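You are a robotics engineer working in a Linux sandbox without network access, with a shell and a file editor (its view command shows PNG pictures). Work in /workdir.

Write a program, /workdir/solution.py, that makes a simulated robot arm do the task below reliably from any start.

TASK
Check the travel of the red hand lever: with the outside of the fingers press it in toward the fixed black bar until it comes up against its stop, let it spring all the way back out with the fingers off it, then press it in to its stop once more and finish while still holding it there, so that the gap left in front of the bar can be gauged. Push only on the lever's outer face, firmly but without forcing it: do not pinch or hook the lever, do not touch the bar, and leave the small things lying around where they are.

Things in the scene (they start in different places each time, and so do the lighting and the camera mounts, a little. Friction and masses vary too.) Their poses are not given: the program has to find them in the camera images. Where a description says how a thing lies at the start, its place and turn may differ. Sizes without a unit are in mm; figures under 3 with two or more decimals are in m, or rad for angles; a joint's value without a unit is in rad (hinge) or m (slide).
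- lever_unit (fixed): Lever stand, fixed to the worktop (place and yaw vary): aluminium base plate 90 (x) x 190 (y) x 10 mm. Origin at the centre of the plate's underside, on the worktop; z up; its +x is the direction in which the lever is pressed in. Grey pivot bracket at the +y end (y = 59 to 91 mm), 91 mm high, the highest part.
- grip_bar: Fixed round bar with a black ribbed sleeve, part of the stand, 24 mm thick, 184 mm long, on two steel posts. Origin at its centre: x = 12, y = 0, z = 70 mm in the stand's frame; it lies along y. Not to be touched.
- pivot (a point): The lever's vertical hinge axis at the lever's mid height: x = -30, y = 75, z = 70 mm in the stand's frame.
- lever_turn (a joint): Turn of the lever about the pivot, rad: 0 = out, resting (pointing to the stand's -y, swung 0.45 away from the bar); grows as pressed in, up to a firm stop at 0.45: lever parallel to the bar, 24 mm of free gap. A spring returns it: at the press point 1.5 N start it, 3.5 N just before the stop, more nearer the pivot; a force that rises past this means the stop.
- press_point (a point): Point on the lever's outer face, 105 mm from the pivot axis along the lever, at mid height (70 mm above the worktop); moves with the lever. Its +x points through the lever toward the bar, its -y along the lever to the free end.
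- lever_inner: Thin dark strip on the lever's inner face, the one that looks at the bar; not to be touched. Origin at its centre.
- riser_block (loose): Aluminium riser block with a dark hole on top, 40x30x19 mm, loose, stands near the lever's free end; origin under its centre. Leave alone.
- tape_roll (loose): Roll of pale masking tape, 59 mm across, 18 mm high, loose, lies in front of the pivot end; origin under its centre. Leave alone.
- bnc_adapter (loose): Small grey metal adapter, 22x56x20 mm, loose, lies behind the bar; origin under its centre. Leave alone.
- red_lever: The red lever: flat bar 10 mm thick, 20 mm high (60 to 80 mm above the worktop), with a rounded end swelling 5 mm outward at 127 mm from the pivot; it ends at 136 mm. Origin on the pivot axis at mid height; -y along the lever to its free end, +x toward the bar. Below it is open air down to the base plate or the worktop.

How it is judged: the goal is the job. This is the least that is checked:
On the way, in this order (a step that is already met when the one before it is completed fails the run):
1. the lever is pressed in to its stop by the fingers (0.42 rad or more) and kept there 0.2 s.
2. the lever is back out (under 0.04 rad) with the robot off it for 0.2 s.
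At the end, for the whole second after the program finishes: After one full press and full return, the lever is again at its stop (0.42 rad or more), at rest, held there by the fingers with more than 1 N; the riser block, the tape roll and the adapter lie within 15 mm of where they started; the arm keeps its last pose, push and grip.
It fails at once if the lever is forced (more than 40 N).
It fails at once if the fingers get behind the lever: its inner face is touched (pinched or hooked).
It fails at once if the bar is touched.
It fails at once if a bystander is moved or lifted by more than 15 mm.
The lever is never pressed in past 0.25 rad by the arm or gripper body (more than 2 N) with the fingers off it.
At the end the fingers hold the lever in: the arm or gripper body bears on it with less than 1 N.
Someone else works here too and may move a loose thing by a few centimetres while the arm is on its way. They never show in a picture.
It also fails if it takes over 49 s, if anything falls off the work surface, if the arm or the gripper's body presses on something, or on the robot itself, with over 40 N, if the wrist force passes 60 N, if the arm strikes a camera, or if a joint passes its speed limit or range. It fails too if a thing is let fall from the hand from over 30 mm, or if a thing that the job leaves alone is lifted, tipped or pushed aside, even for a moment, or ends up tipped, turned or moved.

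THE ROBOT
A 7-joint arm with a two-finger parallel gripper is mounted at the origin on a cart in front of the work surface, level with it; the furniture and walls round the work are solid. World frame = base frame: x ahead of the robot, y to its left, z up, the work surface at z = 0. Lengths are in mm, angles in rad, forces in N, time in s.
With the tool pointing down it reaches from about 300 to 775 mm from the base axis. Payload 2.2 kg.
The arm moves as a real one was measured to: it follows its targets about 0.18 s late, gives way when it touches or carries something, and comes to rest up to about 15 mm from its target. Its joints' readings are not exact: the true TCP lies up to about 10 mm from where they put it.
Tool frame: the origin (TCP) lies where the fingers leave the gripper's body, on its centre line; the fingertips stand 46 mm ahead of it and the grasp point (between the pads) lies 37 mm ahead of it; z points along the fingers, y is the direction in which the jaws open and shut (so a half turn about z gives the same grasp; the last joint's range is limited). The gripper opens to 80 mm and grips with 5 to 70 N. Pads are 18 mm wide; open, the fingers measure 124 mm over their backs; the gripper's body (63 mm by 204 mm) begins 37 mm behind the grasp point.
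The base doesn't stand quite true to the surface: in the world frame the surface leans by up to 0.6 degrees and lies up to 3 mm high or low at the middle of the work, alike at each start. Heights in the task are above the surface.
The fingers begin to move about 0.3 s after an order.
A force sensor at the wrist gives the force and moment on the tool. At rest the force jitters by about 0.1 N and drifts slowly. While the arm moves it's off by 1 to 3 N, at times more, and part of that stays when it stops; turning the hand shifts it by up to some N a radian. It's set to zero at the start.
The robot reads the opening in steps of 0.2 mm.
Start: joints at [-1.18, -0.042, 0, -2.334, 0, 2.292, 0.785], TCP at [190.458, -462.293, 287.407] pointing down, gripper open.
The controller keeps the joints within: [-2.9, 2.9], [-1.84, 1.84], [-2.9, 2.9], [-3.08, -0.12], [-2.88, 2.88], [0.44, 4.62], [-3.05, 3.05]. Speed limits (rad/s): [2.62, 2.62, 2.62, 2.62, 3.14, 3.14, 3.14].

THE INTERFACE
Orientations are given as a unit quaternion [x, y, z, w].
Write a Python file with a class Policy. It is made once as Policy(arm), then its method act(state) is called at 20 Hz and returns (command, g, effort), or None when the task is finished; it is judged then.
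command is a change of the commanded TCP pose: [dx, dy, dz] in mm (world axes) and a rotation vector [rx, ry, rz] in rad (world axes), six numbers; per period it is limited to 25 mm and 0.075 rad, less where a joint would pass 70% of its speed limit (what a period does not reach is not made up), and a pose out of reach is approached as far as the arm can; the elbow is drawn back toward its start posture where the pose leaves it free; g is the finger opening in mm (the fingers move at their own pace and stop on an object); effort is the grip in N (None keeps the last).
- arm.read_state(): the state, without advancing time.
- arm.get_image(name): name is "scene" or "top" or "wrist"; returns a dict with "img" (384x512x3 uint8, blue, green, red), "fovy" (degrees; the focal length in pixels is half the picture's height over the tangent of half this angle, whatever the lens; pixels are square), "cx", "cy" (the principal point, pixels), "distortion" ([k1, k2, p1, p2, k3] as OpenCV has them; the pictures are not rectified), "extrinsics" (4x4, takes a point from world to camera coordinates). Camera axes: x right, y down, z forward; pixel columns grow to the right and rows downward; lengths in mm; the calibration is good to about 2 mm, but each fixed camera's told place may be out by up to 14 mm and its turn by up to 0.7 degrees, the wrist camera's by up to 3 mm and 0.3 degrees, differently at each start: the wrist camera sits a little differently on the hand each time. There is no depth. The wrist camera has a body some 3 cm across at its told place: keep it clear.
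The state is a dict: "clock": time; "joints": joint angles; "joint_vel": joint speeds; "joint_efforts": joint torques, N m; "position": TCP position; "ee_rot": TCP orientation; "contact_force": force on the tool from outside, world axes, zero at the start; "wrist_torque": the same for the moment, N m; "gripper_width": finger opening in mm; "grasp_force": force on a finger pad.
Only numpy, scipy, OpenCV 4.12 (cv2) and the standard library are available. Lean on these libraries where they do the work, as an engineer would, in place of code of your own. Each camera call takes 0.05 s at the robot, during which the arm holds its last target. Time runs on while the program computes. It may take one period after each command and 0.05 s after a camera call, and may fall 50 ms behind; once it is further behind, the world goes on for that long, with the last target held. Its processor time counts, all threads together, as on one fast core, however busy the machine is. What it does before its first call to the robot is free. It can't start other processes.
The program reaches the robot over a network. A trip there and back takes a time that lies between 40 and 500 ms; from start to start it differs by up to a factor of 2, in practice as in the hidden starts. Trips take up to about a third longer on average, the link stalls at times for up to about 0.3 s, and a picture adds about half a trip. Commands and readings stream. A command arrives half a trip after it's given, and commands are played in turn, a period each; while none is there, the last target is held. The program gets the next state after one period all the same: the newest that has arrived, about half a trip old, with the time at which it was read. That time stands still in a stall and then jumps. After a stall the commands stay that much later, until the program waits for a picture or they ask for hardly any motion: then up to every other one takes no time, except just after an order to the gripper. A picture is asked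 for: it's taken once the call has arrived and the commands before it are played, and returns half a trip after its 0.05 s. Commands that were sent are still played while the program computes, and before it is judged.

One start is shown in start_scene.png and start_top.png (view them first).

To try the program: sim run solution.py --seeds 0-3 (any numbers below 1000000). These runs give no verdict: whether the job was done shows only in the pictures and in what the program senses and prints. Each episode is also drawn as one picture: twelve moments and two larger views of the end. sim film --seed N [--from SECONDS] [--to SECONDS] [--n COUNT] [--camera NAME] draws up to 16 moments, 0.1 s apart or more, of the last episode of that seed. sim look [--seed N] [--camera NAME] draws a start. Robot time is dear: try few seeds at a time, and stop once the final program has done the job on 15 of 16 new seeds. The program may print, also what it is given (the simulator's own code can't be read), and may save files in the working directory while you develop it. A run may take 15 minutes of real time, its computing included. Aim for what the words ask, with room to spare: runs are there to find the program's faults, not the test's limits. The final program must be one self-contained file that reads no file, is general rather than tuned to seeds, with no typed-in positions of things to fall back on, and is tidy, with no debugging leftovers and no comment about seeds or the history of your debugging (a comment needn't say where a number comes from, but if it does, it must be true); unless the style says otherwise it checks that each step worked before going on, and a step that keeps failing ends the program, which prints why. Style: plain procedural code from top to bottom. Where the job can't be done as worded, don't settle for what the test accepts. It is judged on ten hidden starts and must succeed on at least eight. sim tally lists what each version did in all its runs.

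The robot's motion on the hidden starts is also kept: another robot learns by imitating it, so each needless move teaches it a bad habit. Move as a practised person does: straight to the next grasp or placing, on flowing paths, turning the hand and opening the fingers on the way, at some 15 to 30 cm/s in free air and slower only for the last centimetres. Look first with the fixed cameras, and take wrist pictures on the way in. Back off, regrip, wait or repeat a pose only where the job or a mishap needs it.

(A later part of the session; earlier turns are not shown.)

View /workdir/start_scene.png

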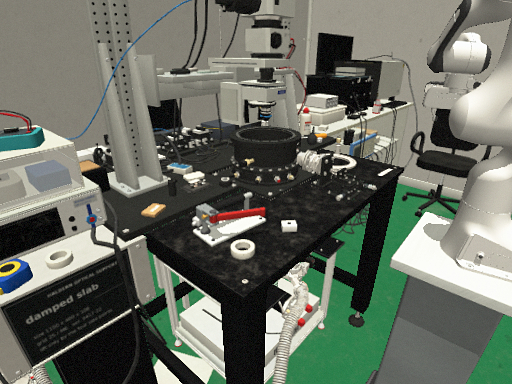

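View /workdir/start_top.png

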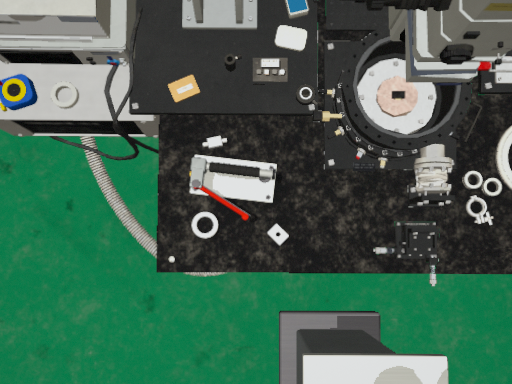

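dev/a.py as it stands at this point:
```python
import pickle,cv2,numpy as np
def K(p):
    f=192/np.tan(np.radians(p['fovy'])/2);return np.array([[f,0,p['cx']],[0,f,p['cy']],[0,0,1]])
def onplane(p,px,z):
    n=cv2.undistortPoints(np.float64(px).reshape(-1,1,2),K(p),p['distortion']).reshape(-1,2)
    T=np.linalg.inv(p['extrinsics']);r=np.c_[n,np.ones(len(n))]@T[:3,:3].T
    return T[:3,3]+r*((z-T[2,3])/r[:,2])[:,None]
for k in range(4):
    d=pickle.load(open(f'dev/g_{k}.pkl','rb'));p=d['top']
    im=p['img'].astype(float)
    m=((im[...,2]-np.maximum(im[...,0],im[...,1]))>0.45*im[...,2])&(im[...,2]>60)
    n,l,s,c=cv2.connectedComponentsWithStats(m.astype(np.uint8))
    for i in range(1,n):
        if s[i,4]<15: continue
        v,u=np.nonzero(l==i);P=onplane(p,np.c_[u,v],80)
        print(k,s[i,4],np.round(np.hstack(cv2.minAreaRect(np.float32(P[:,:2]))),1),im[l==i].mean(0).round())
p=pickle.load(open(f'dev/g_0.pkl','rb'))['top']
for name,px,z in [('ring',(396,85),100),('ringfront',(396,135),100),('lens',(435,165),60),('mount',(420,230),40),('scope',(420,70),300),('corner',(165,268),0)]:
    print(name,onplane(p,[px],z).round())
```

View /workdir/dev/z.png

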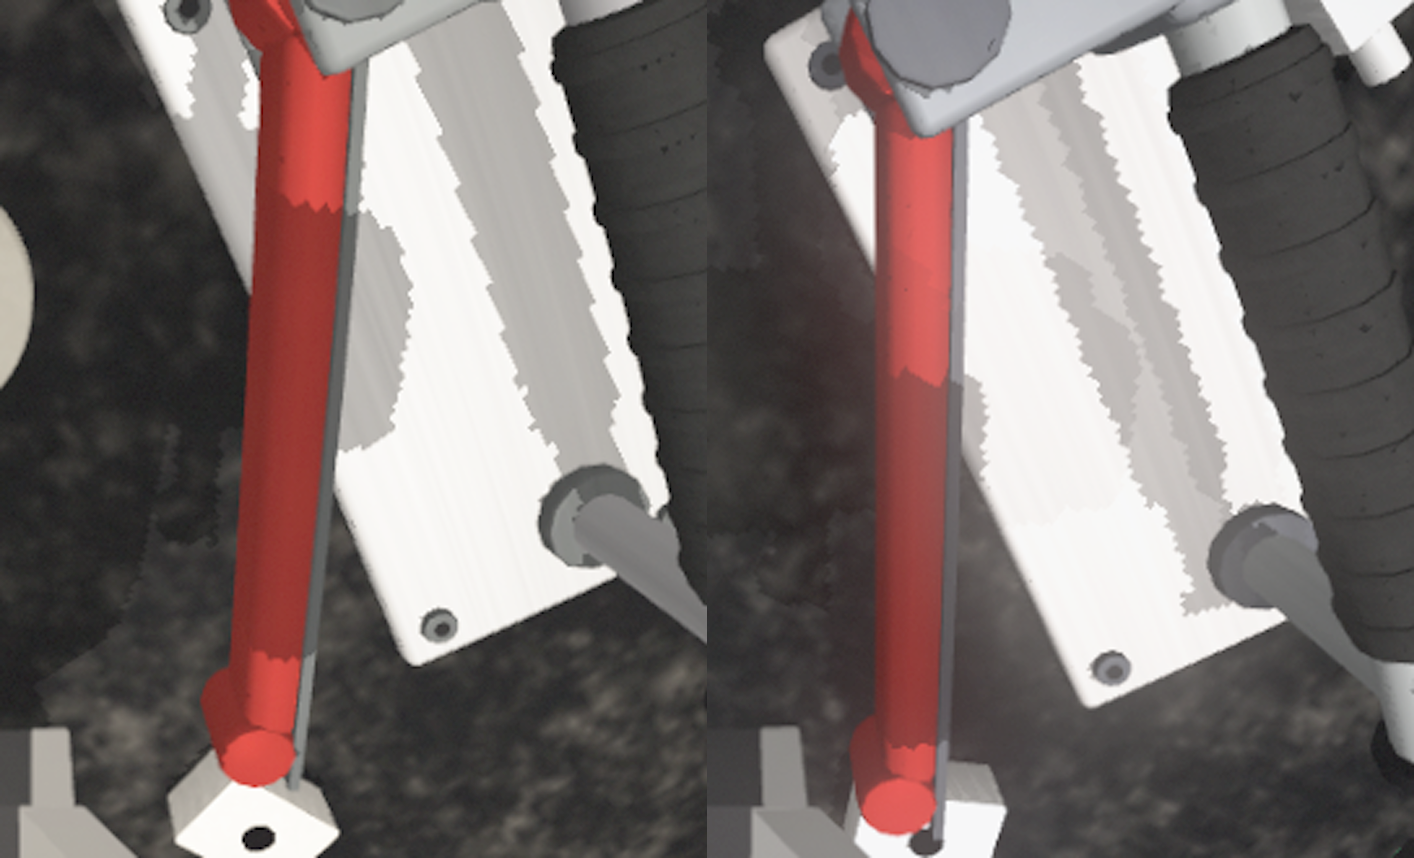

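```bash
cd /workdir; cat > dev/vis.py <<'E'
import cv2
import numpy as np
from scipy.optimize import least_squares
from scipy.ndimage import map_coordinates, gaussian_filter1d
from scipy.spatial.transform import Rotation

PIVOT = np.array([-30.0, 75.0, 70.0])
TRAVEL = 0.45
KNOB = np.array([-2.5, -127.0, 10.0])
KNOB_RADIUS = 7.5
UP = np.array([0.0, 0.0, 1.0])
PLATE_Z=9.0

def about_z(angle):
    return Rotation.from_rotvec(angle * UP)

def stand_to_world(stand, points):
    return about_z(stand[3]).apply(points) + stand[:3]

def lever_to_stand(turn, points):
    return about_z(turn - TRAVEL).apply(points) + PIVOT

def camera_matrix(shot):
    focal = shot["img"].shape[0] / 2 / np.tan(np.radians(shot["fovy"]) / 2)
    return np.array([[focal, 0, shot["cx"]], [0, focal, shot["cy"]], [0, 0, 1]])

def project(shot, points):
    seen = points @ shot["extrinsics"][:3, :3].T + shot["extrinsics"][:3, 3]
    return cv2.projectPoints(seen, np.zeros(3), np.zeros(3), camera_matrix(shot), shot["distortion"])[0][:, 0]

def back_project(shot, pixels, height):
    flat = cv2.undistortPoints(np.float64(pixels)[:, None], camera_matrix(shot), shot["distortion"])[:, 0]
    pose = np.linalg.inv(shot["extrinsics"])
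    rays = np.c_[flat, np.ones(len(flat))] @ pose[:3, :3].T
    return pose[:3, 3] + rays * ((height - pose[2, 3]) / rays[:, 2:])

def colour_maps(shot):
    blue, green, red = cv2.split(np.float32(shot["img"]))
    redness = np.clip((red - np.maximum(green, blue)) / (red + 20) / 0.45, 0, 1)
    paleness = np.clip(np.minimum(np.minimum(blue, green), red) / 160, 0, 1.3)
    return redness, paleness

def guess(shot, redness, paleness):
    count, labels, stats, _ = cv2.connectedComponentsWithStats(np.uint8(redness > 0.7))
    best, best_score = None, 0.3
    for label in np.nonzero(stats[:, cv2.CC_STAT_AREA] > 100)[0][1:]:
        rows, cols = np.nonzero(labels == label)
        blob = back_project(shot, np.c_[cols, rows], 77)[:, :2]
        dx, dy, *centre = cv2.fitLine(np.float32(blob), cv2.DIST_HUBER, 0, 0.01, 0.01).ravel()
        for along in (np.array([dx, dy]), -np.array([dx, dy])):
            reach = (blob - centre) @ along
            if not 70 < np.ptp(reach) < 170:
                continue
            pivot = centre + along * (reach.max() - 134.5)
            yaw = np.arctan2(along[0], -along[1]) + TRAVEL
            stand = np.r_[pivot - about_z(yaw).apply(PIVOT)[:2], 0, yaw]
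            plate = np.array([[x, y, 10.0] for x in (-35, -25, -15) for y in range(-70, 20, 10)])
            pixels = project(shot, stand_to_world(stand, plate))
            score = np.mean(map_coordinates(paleness, pixels.T[::-1], order=1) > 0.5)
            if score > best_score:
                best, best_score = stand, score
    return best

def rod_outline(eye, centres, half_width, half_height, radius):
    """Outline of a rod along y with a rounded cross-section; points and outward normals for -x side, +x side"""
    out = []
    across = np.cross([0, 1, 0], centres - eye)
    across /= np.linalg.norm(across, axis=1)[:, None]
    across *= np.sign(across[:, :1])
    for n in (-across, across):
        out.append((centres + np.sign(n) * [half_width - radius, 0, half_height - radius] + radius * n, n))
    return out

def row(a, b, n):
    return np.linspace(a, b, n)

def model_edges(shot, pose):
    eye = about_z(-pose[3]).apply(np.linalg.inv(shot["extrinsics"])[:3, 3] - pose[:3])
    eye_lever = about_z(TRAVEL - pose[4]).apply(eye - PIVOT)
    parts = {}
    outer, inner = rod_outline(eye_lever, row([0, -25, 0], [0, -112, 0], 24), 5, 10, 4)
    parts['outer']=outer;parts['inner']=inner
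    a = np.linspace(np.pi*1.15, 1.85*np.pi, 12)
    n = np.c_[np.cos(a), np.sin(a), 0*a]
    parts['knob']=(KNOB + KNOB_RADIUS*n, n)
    parts['front']=(row([-45,-90,PLATE_Z],[-45,90,PLATE_Z],36), np.tile([-1.,0,0],(36,1)))
    parts['end']=(row([-41,-95,10],[0,-95,10],16), np.tile([0,-1.,0],(16,1)))
    parts['head']=(row([-42,95,10],[-30,95,10],4), np.tile([0,1.,0],(4,1)))
    p,n=rod_outline(eye,row([12,-55,70],[12,40,70],20),12,12,12)[0]
    parts['bar']=(p,-n)
    names=np.concatenate([[k]*len(v[0]) for k,v in parts.items()])
    return np.vstack([v[0] for v in parts.values()]),np.vstack([v[1] for v in parts.values()]),names

def place(pose, points, on_lever):
    return stand_to_world(pose, np.where(on_lever[:, None], lever_to_stand(pose[4], points), points))

def fit(shot, redness, paleness, start, spread, searches=(12, 6, 3), skip=()):
    pose = start.copy()
    for search in searches:
        points, normals, names = model_edges(shot, pose)
        on_lever = np.isin(names, ['outer','inner','knob'])
        pixels = project(shot, place(pose, points, on_lever))
        outward = project(shot, place(pose, points + normals, on_lever)) - pixels
        tangent = project(shot, place(pose, points + np.cross(normals, UP), on_lever)) - pixels
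        across = tangent[:, ::-1] * [1, -1] / np.linalg.norm(tangent, axis=1)[:, None]
        across *= np.sign(np.sum(across * outward, axis=1))[:, None]
        steps = np.arange(-search - 1, search + 1.01, 0.25)
        probes = (pixels[:, None] + steps[:, None] * across[:, None]).transpose(2, 0, 1)[::-1]
        profile = np.where(on_lever[:, None], map_coordinates(redness, probes, order=1, mode='nearest'), map_coordinates(paleness, probes, order=1, mode='nearest'))
        fall = -4 * gaussian_filter1d(profile, 3, order=1, mode='nearest')
        h,w=redness.shape
        found = (fall.max(axis=1) > 0.12) & np.all((pixels>3)&(pixels<[w-4,h-4]),axis=1) & ~np.isin(names,skip)
        edges = pixels + steps[fall.argmax(axis=1), None] * across
        def misfit(p):
            off = np.sum((project(shot, place(p, points, on_lever)) - edges) * across, axis=1)
            return np.r_[off[found], (p - start) / spread]
        pose = least_squares(misfit, pose, loss='cauchy', f_scale=search/4, x_scale=[1,1,1,.01,.01], max_nfev=10, ftol=1e-3).x
    off=np.sum((project(shot, place(pose, points, on_lever)) - edges) * across, axis=1)
    return pose, dict(off=off,found=found,names=names,edges=edges,pixels=project(shot, place(pose, points, on_lever)))
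E
cat > dev/t1.py <<'E'
import sys;sys.path.insert(0,'dev')
from vis import *
import pickle,glob,time
np.set_printoptions(precision=3,suppress=True,linewidth=200)
rows=[]
for f in sorted(glob.glob('dev/e_*.pkl')):
    log,pics=pickle.load(open(f,'rb'));ims=[]
    for i,p in enumerate(pics):
        t=time.time();r,pl=colour_maps(p);g=guess(p,r,pl)
        if g is None: print('none');continue
        pose,d=fit(p,r,pl,np.r_[g,0],np.array([30,30,10 if i else .1,.3,1e-4]),(12,6,3) if i else (4,3))
        t=time.time()-t
        print(i,g,pose,stand_to_world(pose,lever_to_stand(0,[-5,-100,0])).round(1),{str(k):(int((d['found']&(d['names']==k)&(abs(d['off'])<1.5)).sum()),round(float(np.median(d['off'][d['found']&(d['names']==k)])),1)) for k in dict.fromkeys(d['names']) if (d['found']&(d['names']==k)).any()},round(t,3))
        if i in(2,6):
            im=cv2.resize(p['img'],None,fx=2,fy=2,interpolation=cv2.INTER_CUBIC)
            for a,b,fo in zip(d['pixels'],d['edges'],d['found']):
                cv2.circle(im,tuple(np.int32(a*2+1)),2,(0,255,0),-1)
                if fo: cv2.circle(im,tuple(np.int32(b*2+1)),1,(255,0,255),-1)
            ims.append(im[:660,440:])
    rows.append(np.hstack(ims))
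cv2.imwrite('dev/z.png',np.vstack(rows[:2]))
E
python3 dev/t1.py
```

View /workdir/dev/z.png

```text
0 [486.774 239.604   0.     -0.096] [488.265 240.575   0.002  -0.084  -0.   ] [409.5 234.3  70. ] {'outer': (24, -0.5), 'inner': (24, 0.0), 'knob': (12, -0.6), 'front': (32, 0.2), 'end': (16, 0.0), 'head': (4, -0.0), 'bar': (20, -0.2)} 0.018
1 [488.641 237.642   0.     -0.09 ] [490.911 242.123   7.573  -0.07   -0.   ] [412.2 234.7  77.6] {'outer': (20, 0.0), 'inner': (19, 0.2), 'knob': (12, -0.4), 'front': (23, 0.3), 'end': (16, 0.0), 'bar': (10, -0.0)} 0.022
2 [489.023 237.599   0.     -0.083] [491.909 242.587   6.565  -0.074  -0.   ] [413.2 235.5  76.6] {'outer': (24, 0.3), 'inner': (24, 0.4), 'knob': (12, -0.2), 'front': (27, 0.2), 'end': (16, -0.0), 'bar': (17, -0.1)} 0.023
3 [489.047 238.478   0.     -0.067] [492.245 242.885   6.505  -0.074  -0.   ] [413.5 235.8  76.5] {'outer': (24, 0.3), 'inner': (24, 0.4), 'knob': (12, -0.2), 'front': (27, 0.2), 'end': (16, -0.0), 'bar': (18, -0.2)} 0.024
4 [489.339 238.938   0.     -0.066] [492.29  242.901   6.481  -0.074  -0.   ] [413.6 235.8  76.5] {'outer': (24, 0.3), 'inner': (24, 0.4), 'knob': (12, -0.2), 'front': (27, 0.1), 'end': (16, -0.0), 'bar': (18, -0.0)} 0.024
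5 [488.82  238.642   0.     -0.063] [492.167 243.024   6.209  -0.074  -0.   ] [413.4 236.   76.2] {'outer': (24, 0.3), 'inner': (24, 0.5), 'knob': (12, 0.2), 'front': (28, -0.0), 'end': (16, -0.2), 'bar': (16, -0.1)} 0.027
6 [488.087 237.883   0.     -0.072] [491.908 243.2     5.042  -0.074  -0.   ] [413.2 236.1  75. ] {'outer': (22, 0.5), 'inner': (24, 0.5), 'knob': (12, 0.3), 'front': (22, -0.1), 'end': (16, -0.2), 'bar': (17, -0.5)} 0.031
0 [508.873 321.781   0.     -0.185] [509.95  323.032   0.001  -0.17   -0.   ] [430.9 323.6  70. ] {'outer': (24, -0.2), 'inner': (24, -0.0), 'knob': (12, -0.5), 'front': (32, 0.0), 'end': (16, 0.0), 'head': (4, 0.0), 'bar': (20, -0.3)} 0.014
1 [513.719 314.597   0.     -0.171] [515.736 318.263   5.018  -0.149  -0.   ] [436.7 317.1  75. ] {'outer': (19, -0.0), 'inner': (18, 0.0), 'knob': (12, -0.7), 'front': (22, -0.0), 'end': (16, 0.5), 'bar': (11, -0.3)} 0.02
2 [513.994 315.184   0.     -0.157] [516.905 318.592   4.17   -0.153  -0.   ] [437.9 317.7  74.2] {'outer': (24, 0.4), 'inner': (24, 0.2), 'knob': (12, -0.5), 'front': (25, -0.1), 'end': (16, 0.5), 'bar': (18, -0.2)} 0.023
3 [514.073 316.116   0.     -0.142] [517.341 318.686   3.848  -0.154   0.   ] [438.3 317.9  73.8] {'outer': (24, 0.3), 'inner': (24, 0.2), 'knob': (12, -0.6), 'front': (27, -0.1), 'end': (16, 0.4), 'bar': (19, -0.2)} 0.024
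4 [514.065 316.053   0.     -0.142] [517.287 318.589   3.914  -0.153  -0.   ] [438.2 317.7  73.9] {'outer': (24, 0.3), 'inner': (24, 0.2), 'knob': (12, -0.5), 'front': (28, -0.1), 'end': (16, 0.5), 'bar': (19, -0.3)} 0.025
5 [513.816 316.157   0.     -0.14 ] [517.17  318.661   3.696  -0.153  -0.   ] [438.1 317.9  73.7] {'outer': (24, 0.3), 'inner': (24, 0.2), 'knob': (12, -0.4), 'front': (27, -0.2), 'end': (16, 0.2), 'bar': (19, -0.4)} 0.025
6 [512.87  315.397   0.     -0.146] [516.846 318.495   2.606  -0.152   0.   ] [437.8 317.6  72.6] {'outer': (22, 0.5), 'inner': (24, 0.2), 'knob': (12, -0.1), 'front': (25, -0.8), 'end': (16, 0.4), 'bar': (13, -1.1)} 0.031
0 [549.073 356.571   0.      0.609] [550.747 356.121   0.003   0.609  -0.   ] [494.1 301.   70. ] {'outer': (24, -0.7), 'inner': (24, -0.2), 'knob': (12, -0.2), 'front': (31, -0.1), 'end': (16, -0.0), 'head': (4, -0.5), 'bar': (19, -0.7)} 0.012
1 [555.645 357.608   0.      0.614] [554.233 361.799   8.901   0.628  -0.   ] [498.7 305.6  78.9] {'outer': (17, 0.2), 'inner': (16, 0.8), 'knob': (12, 0.1), 'front': (16, 0.8), 'end': (16, -0.3), 'bar': (9, 0.2)} 0.021
2 [556.063 357.349   0.      0.628] [555.447 362.518   7.532   0.626  -0.   ] [499.8 306.4  77.5] {'outer': (24, 0.3), 'inner': (24, 0.7), 'knob': (12, 0.3), 'front': (26, 0.4), 'end': (16, -0.9), 'bar': (19, 0.1)} 0.024
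3 [556.186 356.793   0.      0.639] [555.82  362.438   7.477   0.624  -0.   ] [500.1 306.4  77.5] {'outer': (24, 0.2), 'inner': (24, 0.7), 'knob': (12, 0.2), 'front': (27, 0.4), 'end': (16, -1.2), 'bar': (18, -0.0)} 0.024
4 [556.182 356.892   0.      0.639] [555.906 362.296   7.4     0.623  -0.   ] [500.1 306.3  77.4] {'outer': (24, 0.3), 'inner': (24, 0.7), 'knob': (12, 0.2), 'front': (27, 0.4), 'end': (16, -1.1), 'bar': (19, 0.1)} 0.024
5 [555.659 357.446   0.      0.642] [555.629 362.597   6.479   0.624  -0.   ] [499.8 306.6  76.5] {'outer': (24, 0.2), 'inner': (24, 0.7), 'knob': (12, 0.1), 'front': (28, 0.2), 'end': (13, -1.5), 'bar': (19, 0.0)} 0.025
6 [555.608 355.868   0.      0.638] [555.342 362.753   5.699   0.623  -0.   ] [499.5 306.8  75.7] {'outer': (24, 0.3), 'inner': (21, 1.2), 'knob': (12, 0.1), 'front': (21, 0.2), 'end': (0, -1.9), 'bar': (13, -0.1)} 0.032
0 [512.644 331.545   0.      0.993] [513.177 332.727   0.002   1.     -0.   ] [481.9 260.1  70. ] {'outer': (24, -0.5), 'inner': (24, -0.0), 'knob': (12, -0.5), 'front': (32, 0.0), 'end': (16, 0.0), 'head': (4, -0.0), 'bar': (19, -0.5)} 0.011
1 [506.649 322.483   0.      1.013] [503.889 326.487   7.861   1.023  -0.   ] [474.2 253.2  77.9] {'outer': (22, 0.2), 'inner': (20, 1.0), 'knob': (12, 0.0), 'front': (22, 0.4), 'end': (16, -0.2), 'bar': (11, 0.5)} 0.02
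2 [506.865 322.553   0.      1.029] [504.708 327.176   6.617   1.023  -0.   ] [475.1 253.9  76.6] {'outer': (24, 0.2), 'inner': (24, 0.9), 'knob': (12, 0.2), 'front': (28, 0.4), 'end': (16, -0.8), 'bar': (17, 0.1)} 0.021
3 [507.482 322.056   0.      1.026] [504.993 327.197   6.527   1.022  -0.   ] [475.3 253.9  76.5] {'outer': (24, 0.3), 'inner': (24, 1.0), 'knob': (12, 0.3), 'front': (28, 0.4), 'end': (16, -0.9), 'bar': (16, 0.2)} 0.02
4 [507.611 321.884   0.      1.023] [504.947 327.226   6.544   1.022  -0.   ] [475.3 254.   76.5] {'outer': (24, 0.2), 'inner': (24, 1.0), 'knob': (12, 0.3), 'front': (29, 0.3), 'end': (16, -0.9), 'bar': (16, 0.0)} 0.021
5 [507.057 322.381   0.      1.025] [504.753 327.41    5.447   1.022  -0.   ] [475.1 254.1  75.4] {'outer': (24, 0.2), 'inner': (24, 1.0), 'knob': (12, 0.2), 'front': (28, 0.3), 'end': (15, -1.2), 'bar': (16, -0.1)} 0.023
6 [507.367 320.902   0.      1.032] [504.124 327.566   5.108   1.025  -0.   ] [474.7 254.2  75.1] {'outer': (24, 0.4), 'inner': (24, 1.1), 'knob': (12, 0.2), 'front': (26, 0.3), 'end': (4, -1.8), 'bar': (14, -0.0)} 0.03
```

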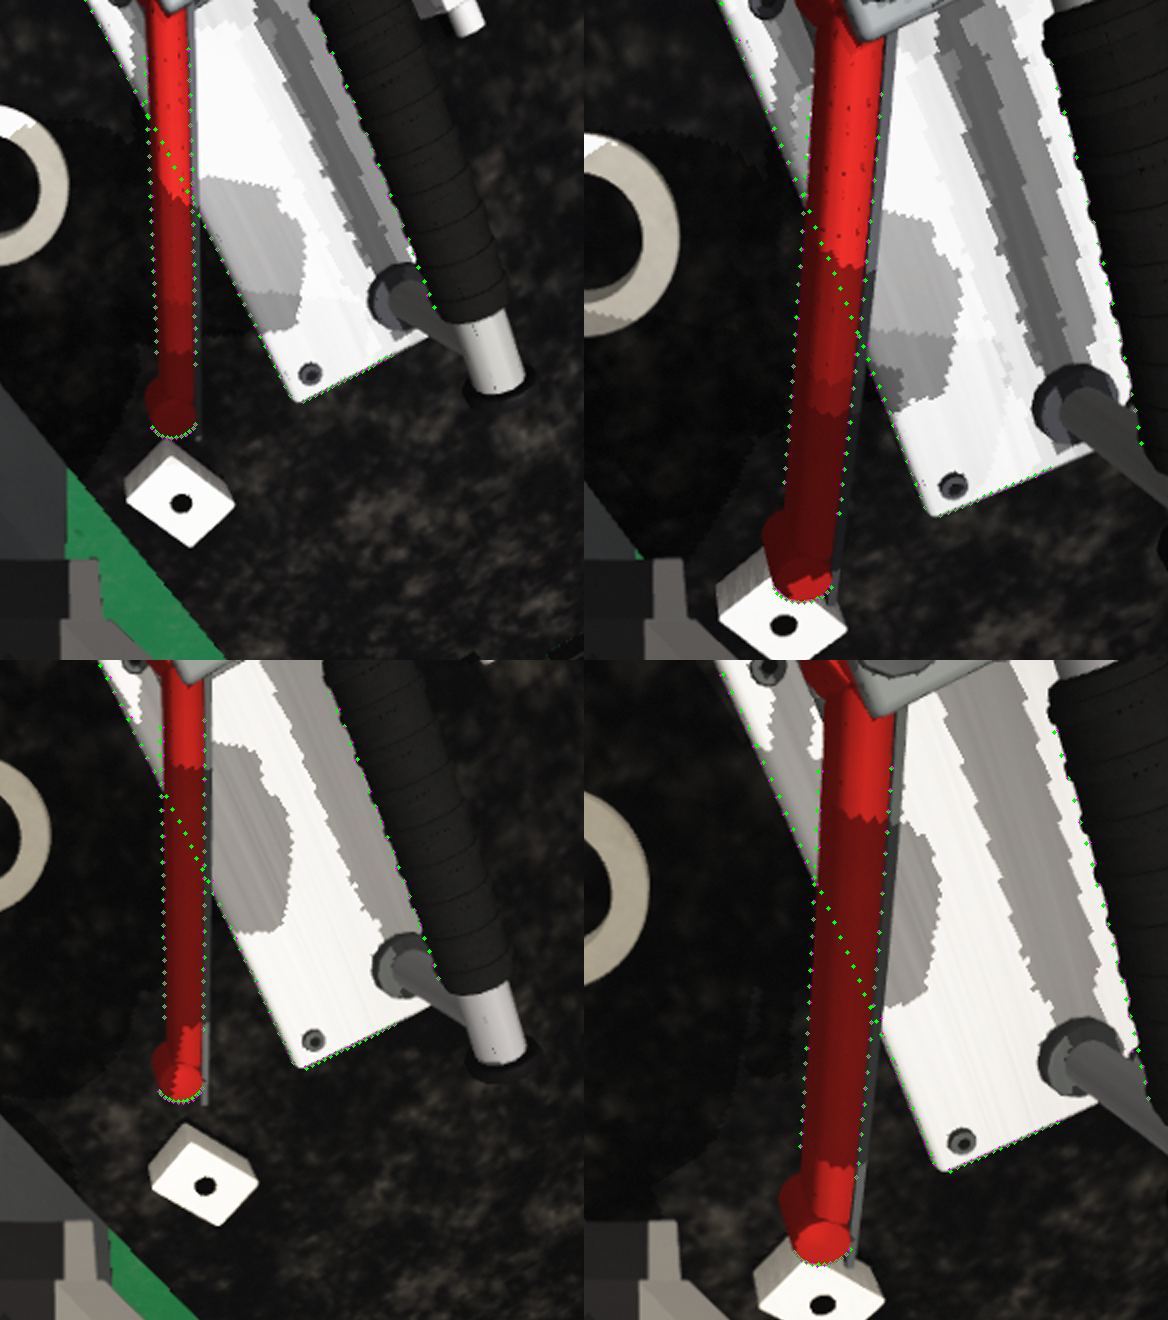

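```bash
cd /workdir; cat > dev/t2.py <<'E'
import sys;sys.path.insert(0,'dev')
from vis import *
import pickle,glob,time
np.set_printoptions(precision=2,suppress=True,linewidth=200)
def edges(shot,pose,m):
    eye = about_z(-pose[3]).apply(np.linalg.inv(shot["extrinsics"])[:3, 3] - pose[:3])
    eye_lever = about_z(TRAVEL - pose[4]).apply(eye - PIVOT)
    c=row([0, -25, 0], [0, -112, 0], 24)
    o=rod_outline(eye_lever,c,m[0],10,m[1])[0][0];i=rod_outline(eye_lever,c,m[2],10,4)[1][0]
    a = np.linspace(np.pi*1.15, 1.85*np.pi, 12);n = np.c_[np.cos(a), np.sin(a), 0*a]
    k=np.array([m[3],-127,10])+m[4]*n
    return np.vstack([o,i,k,row([-45,-90,m[5]],[-45,90,m[5]],36),row([-41,-95,m[6]],[0,-95,m[6]],16),row([-42,95,10],[-30,95,10],4),rod_outline(eye,row([12,-55,70],[12,40,70],20),m[7],m[7],m[7])[0][0]])
obs=[];P=[]
for j,f in enumerate(sorted(glob.glob('dev/e_*.pkl'))):
    log,pics=pickle.load(open(f,'rb'))
    for i,p in enumerate(pics):
        if i==0: continue
        r,pl=colour_maps(p);g=guess(p,r,pl)
        pose,d=fit(p,r,pl,np.r_[g,0],np.array([30,30,10,.3,1e-4]))
        pts,nr,names=model_edges(p,pose);ol=np.isin(names,['outer','inner','knob'])
        px=project(p,place(pose,pts,ol));t=project(p,place(pose,pts+np.cross(nr,UP),ol))-px
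        ac=t[:,::-1]*[1,-1]/np.linalg.norm(t,axis=1)[:,None]
        obs.append((j,p,d['edges'],ac,d['found']&(abs(d['off'])<3),ol,names))
    P.append(np.r_[pose[:4],0,0])
m0=np.array([5,4,5,-2.5,7.5,9,10,12.])
def res(x,split=False):
    m=x[:8];Q=x[8:].reshape(-1,6);out=[]
    for j,p,e,ac,fo,ol,names in obs:
        pose=np.r_[Q[j,:4],0]
        W=place(pose,edges(p,pose,m),ol);W=Rotation.from_rotvec([Q[j,4],Q[j,5],0]).apply(W-pose[:3])+pose[:3]
        out.append(np.sum((project(p,W)-e)*ac,1)[fo])
    return np.r_[np.concatenate(out),(m-m0)/5,Q[:,4:].ravel()/.02]
x=np.r_[m0,np.ravel(P)]
s=least_squares(res,x,loss='soft_l1',f_scale=.5,x_scale=np.r_[np.ones(8),np.tile([1,1,1,.01,.01,.01],len(P))])
print(s.x[:8]);np.set_printoptions(precision=3);print(s.x[8:].reshape(-1,6));print(np.std(s.fun))
E
python3 dev/t2.py
```

```text
[ 6.16  6.23  4.08 -3.27  7.4   8.62  9.4  10.68]
[[492.551 239.528   2.356  -0.075   0.004  -0.009]
 [516.916 316.006   0.61   -0.154   0.009  -0.002]
 [559.055 359.758   2.758   0.623   0.     -0.014]
 [508.534 325.834   2.049   1.023   0.008  -0.012]]
0.7225964722774628
```

```bash
cd /workdir; python3 - <<'E'
s=open('dev/t2.py').read()
s=s.replace("o=rod_outline(eye_lever,c,m[0],10,m[1])","o=rod_outline(eye_lever,c,5,10,m[1])").replace("pose=np.r_[Q[j,:4],0]","pose=np.r_[Q[j,:4],m[0]/100]").replace("m0=np.array([5,","m0=np.array([0,")
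s+='''
m=s.x[:8];Q=s.x[8:].reshape(-1,6)
for j,p,e,ac,fo,ol,names in obs:
    pose=np.r_[Q[j,:4],m[0]/100]
    W=place(pose,edges(p,pose,m),ol);W=Rotation.from_rotvec([Q[j,4],Q[j,5],0]).apply(W-pose[:3])+pose[:3]
    r=np.sum((project(p,W)-e)*ac,1)
    print(j,{str(k):(round(float(np.median(r[fo&(names==k)])),1),round(float(np.std(r[fo&(names==k)])),1)) for k in dict.fromkeys(names) if (fo&(names==k)).any()})
'''
open('dev/t3.py','w').write(s)
E
python3 dev/t3.py
```

```text
[-0.39  4.91  5.08 -2.1   7.51 10.61  9.19 10.32]
[[492.329 239.735   2.612  -0.074  -0.     -0.013]
 [516.683 316.194   0.784  -0.153   0.004  -0.006]
 [558.701 359.732   2.95    0.624  -0.001  -0.019]
 [508.223 325.862   2.472   1.024   0.011  -0.018]]
0.7297705821814381
0 {'outer': (-2.1, 0.2), 'inner': (2.0, 0.3), 'knob': (-1.2, 0.9), 'front': (-0.9, 0.2), 'end': (-0.1, 0.2), 'bar': (1.3, 0.7)}
0 {'outer': (-0.1, 0.3), 'inner': (0.1, 0.3), 'knob': (-0.2, 0.2), 'front': (0.1, 0.6), 'end': (-0.0, 0.1), 'bar': (-0.2, 0.5)}
0 {'outer': (0.4, 0.3), 'inner': (-0.6, 0.3), 'knob': (0.1, 0.4), 'front': (0.4, 0.5), 'end': (0.0, 0.1), 'bar': (-0.8, 0.6)}
0 {'outer': (0.4, 0.3), 'inner': (-0.6, 0.3), 'knob': (0.1, 0.4), 'front': (0.5, 0.5), 'end': (0.0, 0.1), 'bar': (-0.7, 0.6)}
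0 {'outer': (0.2, 0.2), 'inner': (-0.3, 0.2), 'knob': (0.2, 0.4), 'front': (0.2, 0.5), 'end': (-0.1, 0.1), 'bar': (-0.6, 0.7)}
0 {'outer': (-0.7, 0.3), 'inner': (0.5, 0.3), 'knob': (0.3, 0.3), 'front': (-0.6, 0.9), 'end': (0.2, 0.1), 'bar': (0.3, 0.9)}
1 {'outer': (-2.2, 0.2), 'inner': (2.2, 0.2), 'knob': (-0.8, 1.1), 'front': (-1.0, 0.4), 'end': (0.1, 0.2), 'bar': (1.4, 0.6)}
1 {'outer': (-0.2, 0.3), 'inner': (0.2, 0.3), 'knob': (-0.1, 0.2), 'front': (0.2, 0.6), 'end': (0.1, 0.2), 'bar': (0.1, 0.5)}
1 {'outer': (0.4, 0.2), 'inner': (-0.4, 0.2), 'knob': (0.4, 0.3), 'front': (0.6, 0.7), 'end': (0.2, 0.1), 'bar': (-0.4, 0.6)}
1 {'outer': (0.4, 0.3), 'inner': (-0.6, 0.2), 'knob': (0.1, 0.3), 'front': (0.5, 0.4), 'end': (0.0, 0.1), 'bar': (-0.5, 0.6)}
1 {'outer': (0.3, 0.2), 'inner': (-0.3, 0.2), 'knob': (0.1, 0.3), 'front': (0.3, 0.5), 'end': (-0.2, 0.1), 'bar': (-0.4, 0.7)}
1 {'outer': (-0.2, 0.3), 'inner': (0.3, 0.3), 'knob': (0.1, 0.3), 'front': (-1.2, 0.6), 'end': (-0.1, 0.1), 'bar': (0.2, 0.8)}
2 {'outer': (-1.6, 0.2), 'inner': (1.4, 0.3), 'knob': (0.2, 1.0), 'front': (-0.4, 0.6), 'end': (1.1, 0.1), 'bar': (0.6, 0.5)}
2 {'outer': (-0.0, 0.3), 'inner': (-0.1, 0.2), 'knob': (0.1, 0.1), 'front': (0.2, 0.5), 'end': (0.1, 0.1), 'bar': (-0.4, 0.6)}
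2 {'outer': (0.4, 0.2), 'inner': (-0.7, 0.2), 'knob': (-0.4, 0.5), 'front': (0.3, 0.5), 'end': (-0.5, 0.1), 'bar': (-0.7, 0.6)}
2 {'outer': (0.5, 0.3), 'inner': (-0.7, 0.2), 'knob': (-0.5, 0.4), 'front': (0.3, 0.5), 'end': (-0.5, 0.1), 'bar': (-0.6, 0.6)}
2 {'outer': (-0.1, 0.2), 'inner': (-0.1, 0.3), 'knob': (0.1, 0.2), 'front': (-0.0, 0.6), 'end': (-0.0, 0.1), 'bar': (-0.2, 0.7)}
2 {'outer': (-0.8, 0.3), 'inner': (0.5, 0.4), 'knob': (-0.0, 0.4), 'front': (-0.6, 0.9), 'end': (0.2, 0.1), 'bar': (0.2, 1.2)}
3 {'outer': (-0.8, 0.2), 'inner': (0.9, 0.3), 'knob': (0.3, 0.6), 'front': (-0.6, 0.1), 'end': (0.8, 0.1), 'bar': (0.2, 0.5)}
3 {'outer': (0.2, 0.1), 'inner': (-0.1, 0.2), 'knob': (-0.1, 0.2), 'front': (0.1, 0.7), 'end': (-0.0, 0.1), 'bar': (-0.6, 0.6)}
3 {'outer': (0.5, 0.2), 'inner': (-0.3, 0.2), 'knob': (-0.5, 0.3), 'front': (0.1, 0.4), 'end': (-0.5, 0.1), 'bar': (-0.7, 0.6)}
3 {'outer': (0.5, 0.2), 'inner': (-0.3, 0.2), 'knob': (-0.5, 0.4), 'front': (0.1, 0.4), 'end': (-0.4, 0.2), 'bar': (-0.6, 0.6)}
3 {'outer': (0.1, 0.2), 'inner': (0.1, 0.3), 'knob': (0.3, 0.2), 'front': (0.0, 0.5), 'end': (0.1, 0.1), 'bar': (-0.1, 0.6)}
3 {'outer': (-0.5, 0.1), 'inner': (0.7, 0.3), 'knob': (-0.2, 0.4), 'front': (-0.1, 0.6), 'end': (0.2, 0.1), 'bar': (-0.0, 0.8)}
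```

```bash
cd /workdir; cat > solution.py <<'E'
"""Check the travel of the red hand lever: press it to its stop, let it return, press and hold.

The top camera finds the stand and a wrist picture on the way down refines its pose. The back
of the closed fingers then follows the lever's arc; the stop is felt with the force sensor, and
every stroke is confirmed in a wrist picture.

Units are mm, rad, N and s. A stand pose is [x, y, z, yaw, lever turn]; a hand pose is
[x, y, z, yaw] of the TCP with the tool pointing down.
"""
from types import SimpleNamespace

import cv2
import numpy as np
from scipy.interpolate import BPoly
from scipy.ndimage import gaussian_filter1d, map_coordinates
from scipy.optimize import least_squares
from scipy.spatial.transform import Rotation

UP = np.array([0.0, 0.0, 1.0])
PERIOD = 0.05
TRIES = 3

# The stand in its own frame, and the lever in the lever's frame.
PIVOT = np.array([-30.0, 75.0, 70.0])
TRAVEL = 0.45
LEVER_HALF_THICKNESS = 5.0
KNOB_TOP = np.array([-2.5, -127.0, 10.0])
KNOB_RADIUS = 7.5
BAR_RADIUS = 11.5

# The closed fingers and where they meet the lever.
FINGER_LENGTH = 46.0
FINGER_BACK = 14.0      # from the tool's centre line to the back of a fingertip
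GRIP = 20.0
PRESS_RADIUS = 100.0    # from the pivot; keeps the finger clear of the knob
TIP_HEIGHT = 64.0       # above the worktop
ENTRY_TURN = -0.20      # the fingers come down this far outside the resting lever
CLEAR_TURN = -0.15      # and draw back this far between the presses
LOOK_HEIGHT = 215.0     # of the TCP, for the wrist picture on the way down

# Speeds, and the forces that end a move.
FREE_SPEED = 280.0
LOOK_SPEED = 130.0
STROKE_SPEED = 90.0
CORNER_SPEED = 40.0
FEEL_SPEED = 16.0
ACCELERATION = 450.0
STOP_FORCE = 7.0        # well past the spring's force
BUMP_FORCE = 12.0


class StepFailed(Exception):
    """A step of the job did not work; the message says why."""


# ---------------------------------------------------------------- geometry

def about_z(angle):
    return Rotation.from_rotvec(angle * UP)


def stand_to_world(stand, points):
    return about_z(stand[3]).apply(points) + stand[:3]


def world_to_stand(stand, points):
    return about_z(-stand[3]).apply(points - stand[:3])


def lever_to_stand(turn, points):
    return about_z(turn - TRAVEL).apply(points) + PIVOT


def hand_pose(stand, turn):
    """The hand pose that lays the back of the fingers on the lever's outer face at this turn."""
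    tcp = [-LEVER_HALF_THICKNESS - FINGER_BACK, -PRESS_RADIUS, TIP_HEIGHT + FINGER_LENGTH - PIVOT[2]]
    yaw = stand[3] + min(turn - TRAVEL, 0.0) + np.pi / 2
    return np.r_[stand_to_world(stand, lever_to_stand(turn, tcp)), yaw]


def finger_place(stand, state):
    """Where the fingertips are: the lever turn they stand at, their radius and their height."""
    tip = state["position"] + Rotation.from_quat(state["ee_rot"]).apply(FINGER_LENGTH * UP)
    x, y, z = world_to_stand(stand, tip) - PIVOT
    offset = np.arcsin((LEVER_HALF_THICKNESS + FINGER_BACK) / np.hypot(x, y))
    return TRAVEL + np.arctan2(x, -y) + offset, np.hypot(x, y) * np.cos(offset), z + PIVOT[2]


# ---------------------------------------------------------------- vision

def camera_matrix(shot):
    focal = shot["img"].shape[0] / 2 / np.tan(np.radians(shot["fovy"]) / 2)
    return np.array([[focal, 0, shot["cx"]], [0, focal, shot["cy"]], [0, 0, 1]])


def project(shot, points):
    seen = points @ shot["extrinsics"][:3, :3].T + shot["extrinsics"][:3, 3]
    return cv2.projectPoints(seen, np.zeros(3), np.zeros(3), camera_matrix(shot), shot["distortion"])[0][:, 0]


def back_project(shot, pixels, height):
    flat = cv2.undistortPoints(np.float64(pixels)[:, None], camera_matrix(shot), shot["distortion"])[:, 0]
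    camera = np.linalg.inv(shot["extrinsics"])
    rays = np.c_[flat, np.ones(len(flat))] @ camera[:3, :3].T
    return camera[:3, 3] + rays * (height - camera[2, 3]) / rays[:, 2:]


def take_picture(arm, camera):
    """A picture, with maps of how red (the lever) and how pale (the plate) each pixel is."""
    shot = dict(arm.get_image(camera))
    blue, green, red = cv2.split(np.float32(shot["img"]))
    shot["red"] = np.clip((red - np.maximum(green, blue)) / (0.45 * (red + 20)), 0, 1)
    shot["pale"] = np.clip(np.minimum(np.minimum(blue, green), red) / 160, 0, 1.3)
    return shot


def sample(image, pixels):
    return map_coordinates(image, np.moveaxis(pixels, -1, 0)[::-1], order=1, mode="nearest")


def guess_stand(shot):
    """A rough stand pose from a lever-sized red patch with the pale plate beside it, or None."""
    _, labels, stats, _ = cv2.connectedComponentsWithStats(np.uint8(shot["red"] > 0.7))
    plate = np.array([[x, y, 10.0] for x in (-35, -25, -15) for y in range(-70, 20, 10)])
    best, best_score = None, 0.4
    for label in 1 + np.flatnonzero(stats[1:, cv2.CC_STAT_AREA] > 100):
        patch = back_project(shot, np.argwhere(labels == label)[:, ::-1], PIVOT[2] + 7)[:, :2]
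        line = cv2.fitLine(np.float32(patch), cv2.DIST_HUBER, 0, 0.01, 0.01).ravel()
        for along in (line[:2], -line[:2]):
            reach = (patch - line[2:]) @ along
            if not 70 < np.ptp(reach) < 170:
                continue
            pivot = line[2:] + along * (reach.max() + KNOB_TOP[1] - KNOB_RADIUS)
            yaw = np.arctan2(along[0], -along[1]) + TRAVEL
            stand = np.r_[pivot - about_z(yaw).apply(PIVOT)[:2], 0.0, yaw, 0.0]
            score = np.mean(sample(shot["pale"], project(shot, stand_to_world(stand, plate))) > 0.5)
            if score > best_score:
                best, best_score = stand, score
    return best


def rod_outline(eye, centres, side, half_width, half_height, rounding):
    """Outline points and normals, on its -x or +x side, of a round-edged rod that lies along y."""
    normals = np.cross([0, 1, 0], centres - eye)
    normals *= side * np.sign(normals[:, :1]) / np.linalg.norm(normals, axis=1, keepdims=True)
    corner = np.sign(normals) * [half_width - rounding, 0, half_height - rounding]
    return centres + corner + rounding * normals, normals


def model_edges(shot, stand):
    """Edge points, normals that lead out of the red or pale area, and which points are the lever's."""
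    eye = world_to_stand(stand, np.linalg.inv(shot["extrinsics"])[:3, 3])
    eye_from_lever = about_z(TRAVEL - stand[4]).apply(eye - PIVOT)
    spine = np.linspace([0, -25, 0], [0, -112, 0], 24)
    angles = np.linspace(1.15 * np.pi, 1.85 * np.pi, 12)
    rim = np.c_[np.cos(angles), np.sin(angles), 0 * angles]
    lever = [rod_outline(eye_from_lever, spine, side, LEVER_HALF_THICKNESS, 10, 4.5) for side in (-1, 1)]
    lever.append((KNOB_TOP + KNOB_RADIUS * rim, rim))
    bar, bar_normals = rod_outline(eye, np.linspace([12, -55, 70], [12, 40, 70], 20), -1, *[BAR_RADIUS] * 3)
    fixed = [(np.linspace([-45, -90, 9], [-45, 90, 9], 36), np.tile([-1, 0, 0], (36, 1))),
             (np.linspace([-41, -95, 9], [0, -95, 9], 16), np.tile([0, -1, 0], (16, 1))),
             (bar, -bar_normals)]
    points, normals = (np.vstack(column) for column in zip(*lever, *fixed))
    return points, normals, np.arange(len(points)) < sum(len(part) for part, _ in lever)


def model_pixels(shot, stand, points, on_lever):
    points = np.where(on_lever[:, None], lever_to_stand(stand[4], points), points)
    return project(shot, stand_to_world(stand, points))


def find_edges(shot, stand, search):
    """Look across each model edge, up to `search` pixels either way, for the steepest fall."""
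    points, normals, on_lever = model_edges(shot, stand)
    pixels = model_pixels(shot, stand, points, on_lever)
    outward = model_pixels(shot, stand, points + normals, on_lever) - pixels
    tangent = model_pixels(shot, stand, points + np.cross(normals, UP), on_lever) - pixels
    across = tangent[:, ::-1] * [1, -1] / np.linalg.norm(tangent, axis=1, keepdims=True)
    across *= np.sign(np.sum(across * outward, axis=1, keepdims=True))
    steps = np.arange(-search, search + 0.1, 0.25)
    probes = pixels[:, None] + steps[:, None] * across[:, None]
    profiles = np.where(on_lever[:, None], sample(shot["red"], probes), sample(shot["pale"], probes))
    fall = -gaussian_filter1d(profiles, 3, order=1, mode="nearest")
    in_view = np.all((pixels > 3) & (pixels < np.array(shot["red"].shape[::-1]) - 4), axis=1)
    found = in_view & (fall.max(axis=1) > 0.03)
    edges = pixels + steps[fall.argmax(axis=1), None] * across
    return points[found], on_lever[found], edges[found], across[found]


def fit_stand(shot, guess, doubt, searches):
    """Fit the stand's outline to the picture, from a guess good to about `doubt`; None if it won't fit."""
    stand = guess
    for search in searches:
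        points, on_lever, edges, across = find_edges(shot, stand, search)
        if len(points) < 40:
            return None

        def misfit(pose):
            offsets = np.sum((model_pixels(shot, pose, points, on_lever) - edges) * across, axis=1)
            return np.r_[offsets, (pose - guess) / doubt]

        fit = least_squares(misfit, stand, loss="cauchy", f_scale=search / 4,
                            x_scale=[1, 1, 1, 0.01, 0.01], ftol=1e-3, max_nfev=10)
        stand = fit.x
    agrees = np.abs(fit.fun[:len(points)]) < 2.5
    return stand if min(np.sum(agrees & on_lever), np.sum(agrees & ~on_lever)) >= 20 else None


def locate_stand(arm, camera, height_doubt, searches):
    """The pose of the stand, with its lever at rest."""
    for _ in range(TRIES):
        shot = take_picture(arm, camera)
        stand = guess_stand(shot)
        if stand is not None:
            stand = fit_stand(shot, stand, [30, 30, height_doubt, 0.3, 1e-3], searches)
        if stand is not None:
            return stand
    raise StepFailed(f"the lever stand was not found in the {camera} camera's pictures")


def seen_turn(arm, stand):
    """The lever's turn against the plate and the bar, from a wrist picture; NaN if it is not seen."""
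    shot = take_picture(arm, "wrist")
    turns = np.arange(-0.03, TRAVEL + 0.04, 0.01)
    spine = np.linspace([0, -30, 5], [0, -120, 5], 16)
    spines = np.vstack([lever_to_stand(turn, spine) for turn in turns])
    redness = sample(shot["red"], project(shot, stand_to_world(stand, spines))).reshape(len(turns), -1).mean(axis=1)
    guess = np.r_[stand[:4], np.mean(turns[redness >= 0.8 * redness.max()])]
    fitted = fit_stand(shot, guess, [3, 3, 3, 0.02, 0.1], (14, 7, 4))
    return np.nan if fitted is None else fitted[4]


# ---------------------------------------------------------------- motion

def command(robot, pose):
    """Move the target to this hand pose for one period, with the fingers shut."""
    step, robot.target = pose - robot.target, pose
    yield np.r_[step[:3], step[3] * UP], 0.0, GRIP


def pause(robot, duration):
    for _ in range(round(duration / PERIOD)):
        yield from command(robot, robot.target)


def bezier(*control_points):
    return BPoly(np.array(control_points)[:, None], [0, 1])(np.linspace(0, 1, 400))


def arc(stand, start_turn, end_turn):
    return np.array([hand_pose(stand, turn) for turn in np.linspace(start_turn, end_turn, 40)])


def paced(path, start_speed, top_speed, end_speed):
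    """Poses along the path, one for each period, with even speeding up and slowing down."""
    gone = np.r_[0, np.cumsum(np.linalg.norm(np.diff(path[:, :3], axis=0), axis=1))]
    speed = np.sqrt(np.minimum(start_speed ** 2 + 2 * ACCELERATION * gone,
                               end_speed ** 2 + 2 * ACCELERATION * (gone[-1] - gone))).clip(max=top_speed)
    times = np.r_[0, np.cumsum(2 * np.diff(gone) / (speed[1:] + speed[:-1]))]
    ticks = np.linspace(0, times[-1], int(np.ceil(times[-1] / PERIOD)) + 1)[1:]
    return np.column_stack([np.interp(ticks, times, column) for column in path.T])


def move_freely(robot, poses):
    """Follow the poses through free air; stop at a bump."""
    for pose in poses:
        if np.linalg.norm(robot.state["contact_force"]) > BUMP_FORCE:
            raise StepFailed("the hand bumped into something on its way to the lever")
        yield from command(robot, pose)


def push_force(robot, stand):
    """How hard the fingers push in the direction in which the lever meets its stop."""
    return (robot.idle_force - robot.state["contact_force"]) @ about_z(stand[3]).apply([1, 0, 0])


# ---------------------------------------------------------------- the job

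def approach(robot, stand):
    """Sweep over and come down outside the lever; returns the stand pose seen on the way down."""
    start, entry = robot.target, hand_pose(stand, ENTRY_TURN)
    outward = np.r_[start[:2] + entry[:2], 0, 0]
    bulge = start + 0.4 * (entry - start) + 110 * outward / np.linalg.norm(outward)
    bulge[2] = start[2]
    path = bezier(start, bulge, entry + [0, 0, 250, 0], entry)
    path = path[path[:, 2] >= LOOK_HEIGHT]
    yield from move_freely(robot, paced(path, 0, FREE_SPEED, LOOK_SPEED))

    stand = locate_stand(robot.arm, "wrist", 10, (12, 6, 3))
    entry = hand_pose(stand, ENTRY_TURN)
    heading = (path[-1] - path[-2]) / np.linalg.norm(path[-1] - path[-2])
    path = bezier(robot.target, robot.target + 20 * heading, entry + [0, 0, 65, 0], entry + [0, 0, 35, 0], entry)
    yield from move_freely(robot, paced(path, LOOK_SPEED, LOOK_SPEED, CORNER_SPEED))
    robot.turn = ENTRY_TURN
    return stand


def press(robot, stand, start_speed):
    """Press the lever in along its arc, feel for the stop, and confirm it while holding there."""
    robot.idle_force = robot.state["contact_force"]
    for pose in paced(arc(stand, robot.turn, TRAVEL), start_speed, STROKE_SPEED, FEEL_SPEED):
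        if np.linalg.norm(robot.state["contact_force"] - robot.idle_force) > BUMP_FORCE:
            raise StepFailed("the lever is blocked short of its stop")
        yield from command(robot, pose)
    robot.turn = TRAVEL

    for attempt in range(TRIES):
        while push_force(robot, stand) < STOP_FORCE + 3 * attempt:
            if robot.turn > TRAVEL + 0.22 or finger_place(stand, robot.state)[0] > TRAVEL + 0.08:
                raise StepFailed("no stop was felt where the lever's travel should end")
            robot.turn += robot.fresh * FEEL_SPEED * PERIOD / PRESS_RADIUS
            yield from command(robot, hand_pose(stand, robot.turn))
        yield from pause(robot, 0.25)
        turn = seen_turn(robot.arm, stand)
        yield from pause(robot, PERIOD)
        force = push_force(robot, stand)
        if turn > TRAVEL - 0.025 and force > STOP_FORCE - 1:
            print(f"pressed to the stop: lever at {turn:.3f} rad, held with {force:.1f} N")
            return
    raise StepFailed(f"the lever is not held at its stop: seen at {turn:.3f} rad, pushed with {force:.1f} N")


def release(robot, stand):
    """Draw back off the lever and confirm that it has sprung all the way out."""
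    for attempt in range(TRIES):
        clear_turn = CLEAR_TURN - 0.05 * attempt
        for pose in paced(arc(stand, robot.turn, clear_turn), 0, 1.5 * STROKE_SPEED, 0):
            yield from command(robot, pose)
        robot.turn = clear_turn
        yield from pause(robot, 0.3)
        turn = seen_turn(robot.arm, stand)
        yield from pause(robot, PERIOD)
        gap = (turn - finger_place(stand, robot.state)[0]) * PRESS_RADIUS
        if turn < 0.025 and gap > 4:
            print(f"sprung back: lever at {turn:.3f} rad, fingers {gap:.0f} mm off it")
            return
    raise StepFailed(f"the lever has not sprung back free: seen at {turn:.3f} rad, fingers {gap:.0f} mm off it")


def check_lever(robot):
    """The whole job; yields one command for each period."""
    tool_x = Rotation.from_quat(robot.state["ee_rot"]).apply([1, 0, 0])
    robot.target = np.r_[robot.state["position"], np.arctan2(tool_x[1], tool_x[0])]
    try:
        stand = locate_stand(robot.arm, "top", 0.1, (5, 3))
        stand = yield from approach(robot, stand)
        yield from press(robot, stand, CORNER_SPEED)
        yield from release(robot, stand)
        yield from press(robot, stand, 0)
    except StepFailed as failure:
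        print(f"giving up: {failure}")


class Policy:
    def __init__(self, arm):
        self.robot = SimpleNamespace(arm=arm, state=None)
        self.job = check_lever(self.robot)

    def act(self, state):
        self.robot.fresh = self.robot.state is None or state["clock"] > self.robot.state["clock"]
        self.robot.state = state
        return next(self.job, None)
E
cat > dev/logtail.py <<'E'

import pickle, time
_P=Policy; _LOG=[]; _PICS=[]; _FITS=[]
_fit=fit_stand
def fit_stand(shot,*a):
    r=_fit(shot,*a); _FITS.append(r); return r
class _Arm:
    def __init__(s,a): s.a=a
    def get_image(s,n):
        p=s.a.get_image(n); _PICS.append(dict(p,name=n,k=len(_LOG))); return p
class Policy(_P):
    def __init__(s,arm): super().__init__(_Arm(arm))
    def act(s,st):
        t=time.process_time();c=super().act(st)
        _LOG.append((st,s.robot.target.copy(),getattr(s.robot,'idle_force',np.zeros(3)),time.process_time()-t))
        if c is None:
            n='/workdir/dev/r_%d.pkl'%int(abs(_PICS[0]['extrinsics'][0,3]*100));print(n)
            pickle.dump((_LOG,_PICS,_FITS),open(n,'wb'))
        return c
E
cat > dev/off.py <<'E'
import sys;sys.path.insert(0,'.')
from solution import *
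import pickle,glob
np.set_printoptions(precision=3,suppress=True,linewidth=200)
class A:
    def __init__(s,p): s.p=p
    def get_image(s,n): return s.p
for f in sorted(glob.glob('dev/e_*.pkl')):
    log,pics=pickle.load(open(f,'rb'))
    print(locate_stand(A(pics[0]),'top',.1,(5,3)))
    for p in pics[1:]:
        st=locate_stand(A(p),'w',10,(12,6,3));print('  ',st,seen_turn(A(pics[-1]),st))
    start=np.array([190,-461,286,-1.18]);entry=hand_pose(st,ENTRY_TURN)
    outward = np.r_[start[:2] + entry[:2], 0, 0]
    bulge = start + 0.4 * (entry - start) + 110 * outward / np.linalg.norm(outward);bulge[2]=start[2]
    path = bezier(start, bulge, entry + [0, 0, 250, 0], entry);path = path[path[:, 2] >= LOOK_HEIGHT]
    P=paced(path,0,FREE_SPEED,LOOK_SPEED);print(len(P),np.hypot(P[:,0],P[:,1]).min(),P[:,2].max(),P[-1]-entry,np.abs(np.diff(P,axis=0)).max(0), finger_place(st,dict(position=hand_pose(st,.3)[:3],ee_rot=[1,0,0,0])))
E
python3 dev/off.py
```

```text
[488.058 240.398   0.001  -0.084  -0.   ]
   [490.977 241.218   5.722  -0.068  -0.007] -0.005215344054948292
   [492.03  241.232   4.787  -0.073  -0.006] -0.005086104342324859
   [492.316 241.585   5.042  -0.073  -0.005] -0.0052438021365781564
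   [492.395 241.449   4.836  -0.073  -0.006] -0.005203836497076723
   [492.176 241.698   4.874  -0.073  -0.005] -0.004968174915995526
   [491.851 241.884   4.154  -0.073  -0.005] -0.005195494578037362
61 351.9650516733957 297.55463507997706 [ -2.024 -37.323 101.237  -0.098] [ 6.497 13.616  6.228  0.038] (np.float64(0.2999999999999999), np.float64(100.00000000000001), np.float64(64.0))
[509.812 322.995   0.     -0.17   -0.   ]
   [515.582 317.825   4.344  -0.149  -0.   ] 0.00048060775808176184
   [516.717 317.86    3.379  -0.153  -0.   ] 0.0002253184098922715
   [517.098 317.941   3.212  -0.154  -0.   ] 0.00029230721247626223
   [517.121 317.901   3.33   -0.154  -0.   ] 0.00032691626450298084
   [516.942 317.834   3.04   -0.154  -0.   ] 0.00016366363288844172
   [516.653 317.956   2.525  -0.155   0.   ] 0.0002144461364008636
67 355.28075736103517 297.033361402358 [ -3.092 -41.447 102.489  -0.097] [ 6.334 13.571  5.902  0.032] (np.float64(0.29999999999999993), np.float64(100.00000000000003), np.float64(63.99999999999997))
[550.843 355.883   0.002   0.608  -0.   ]
   [556.187 361.029   5.644   0.631  -0.015] -0.006860995521716754
   [556.77  361.548   5.28    0.629  -0.009] -0.006988141685627403
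   [557.216 361.329   5.064   0.628  -0.01 ] -0.006920008408759031
   [557.12  361.356   5.243   0.628  -0.009] -0.007221188684614126
   [556.664 361.693   4.728   0.627  -0.007] -0.006753375654066982
   [555.75  362.314   4.84    0.627  -0.003] -0.0069916330695483165
66 383.55439102754025 297.7933980382523 [ -5.607 -38.886 101.184  -0.132] [ 7.215 13.351  6.024  0.047] (np.float64(0.2999999999999995), np.float64(100.00000000000001), np.float64(63.99999999999998))
[513.215 332.665   0.002   1.001  -0.   ]
   [505.73  326.136   4.834   1.028  -0.013] -0.010477123319215239
   [506.248 326.615   4.351   1.027  -0.011] -0.010634912298627928
   [506.566 326.526   4.333   1.026  -0.011] -0.010656976637603215
   [506.505 326.551   4.402   1.026  -0.011] -0.010813074444749545
   [506.055 326.803   3.541   1.025  -0.009] -0.010603880193329402
   [505.47  326.903   3.751   1.028  -0.008] -0.010409913131096547
61 384.2701304737428 297.4284853437227 [ -4.81  -36.488 101.268  -0.151] [ 7.462 13.429  6.296  0.058] (np.float64(0.3), np.float64(99.99999999999999), np.float64(63.99999999999999))
```

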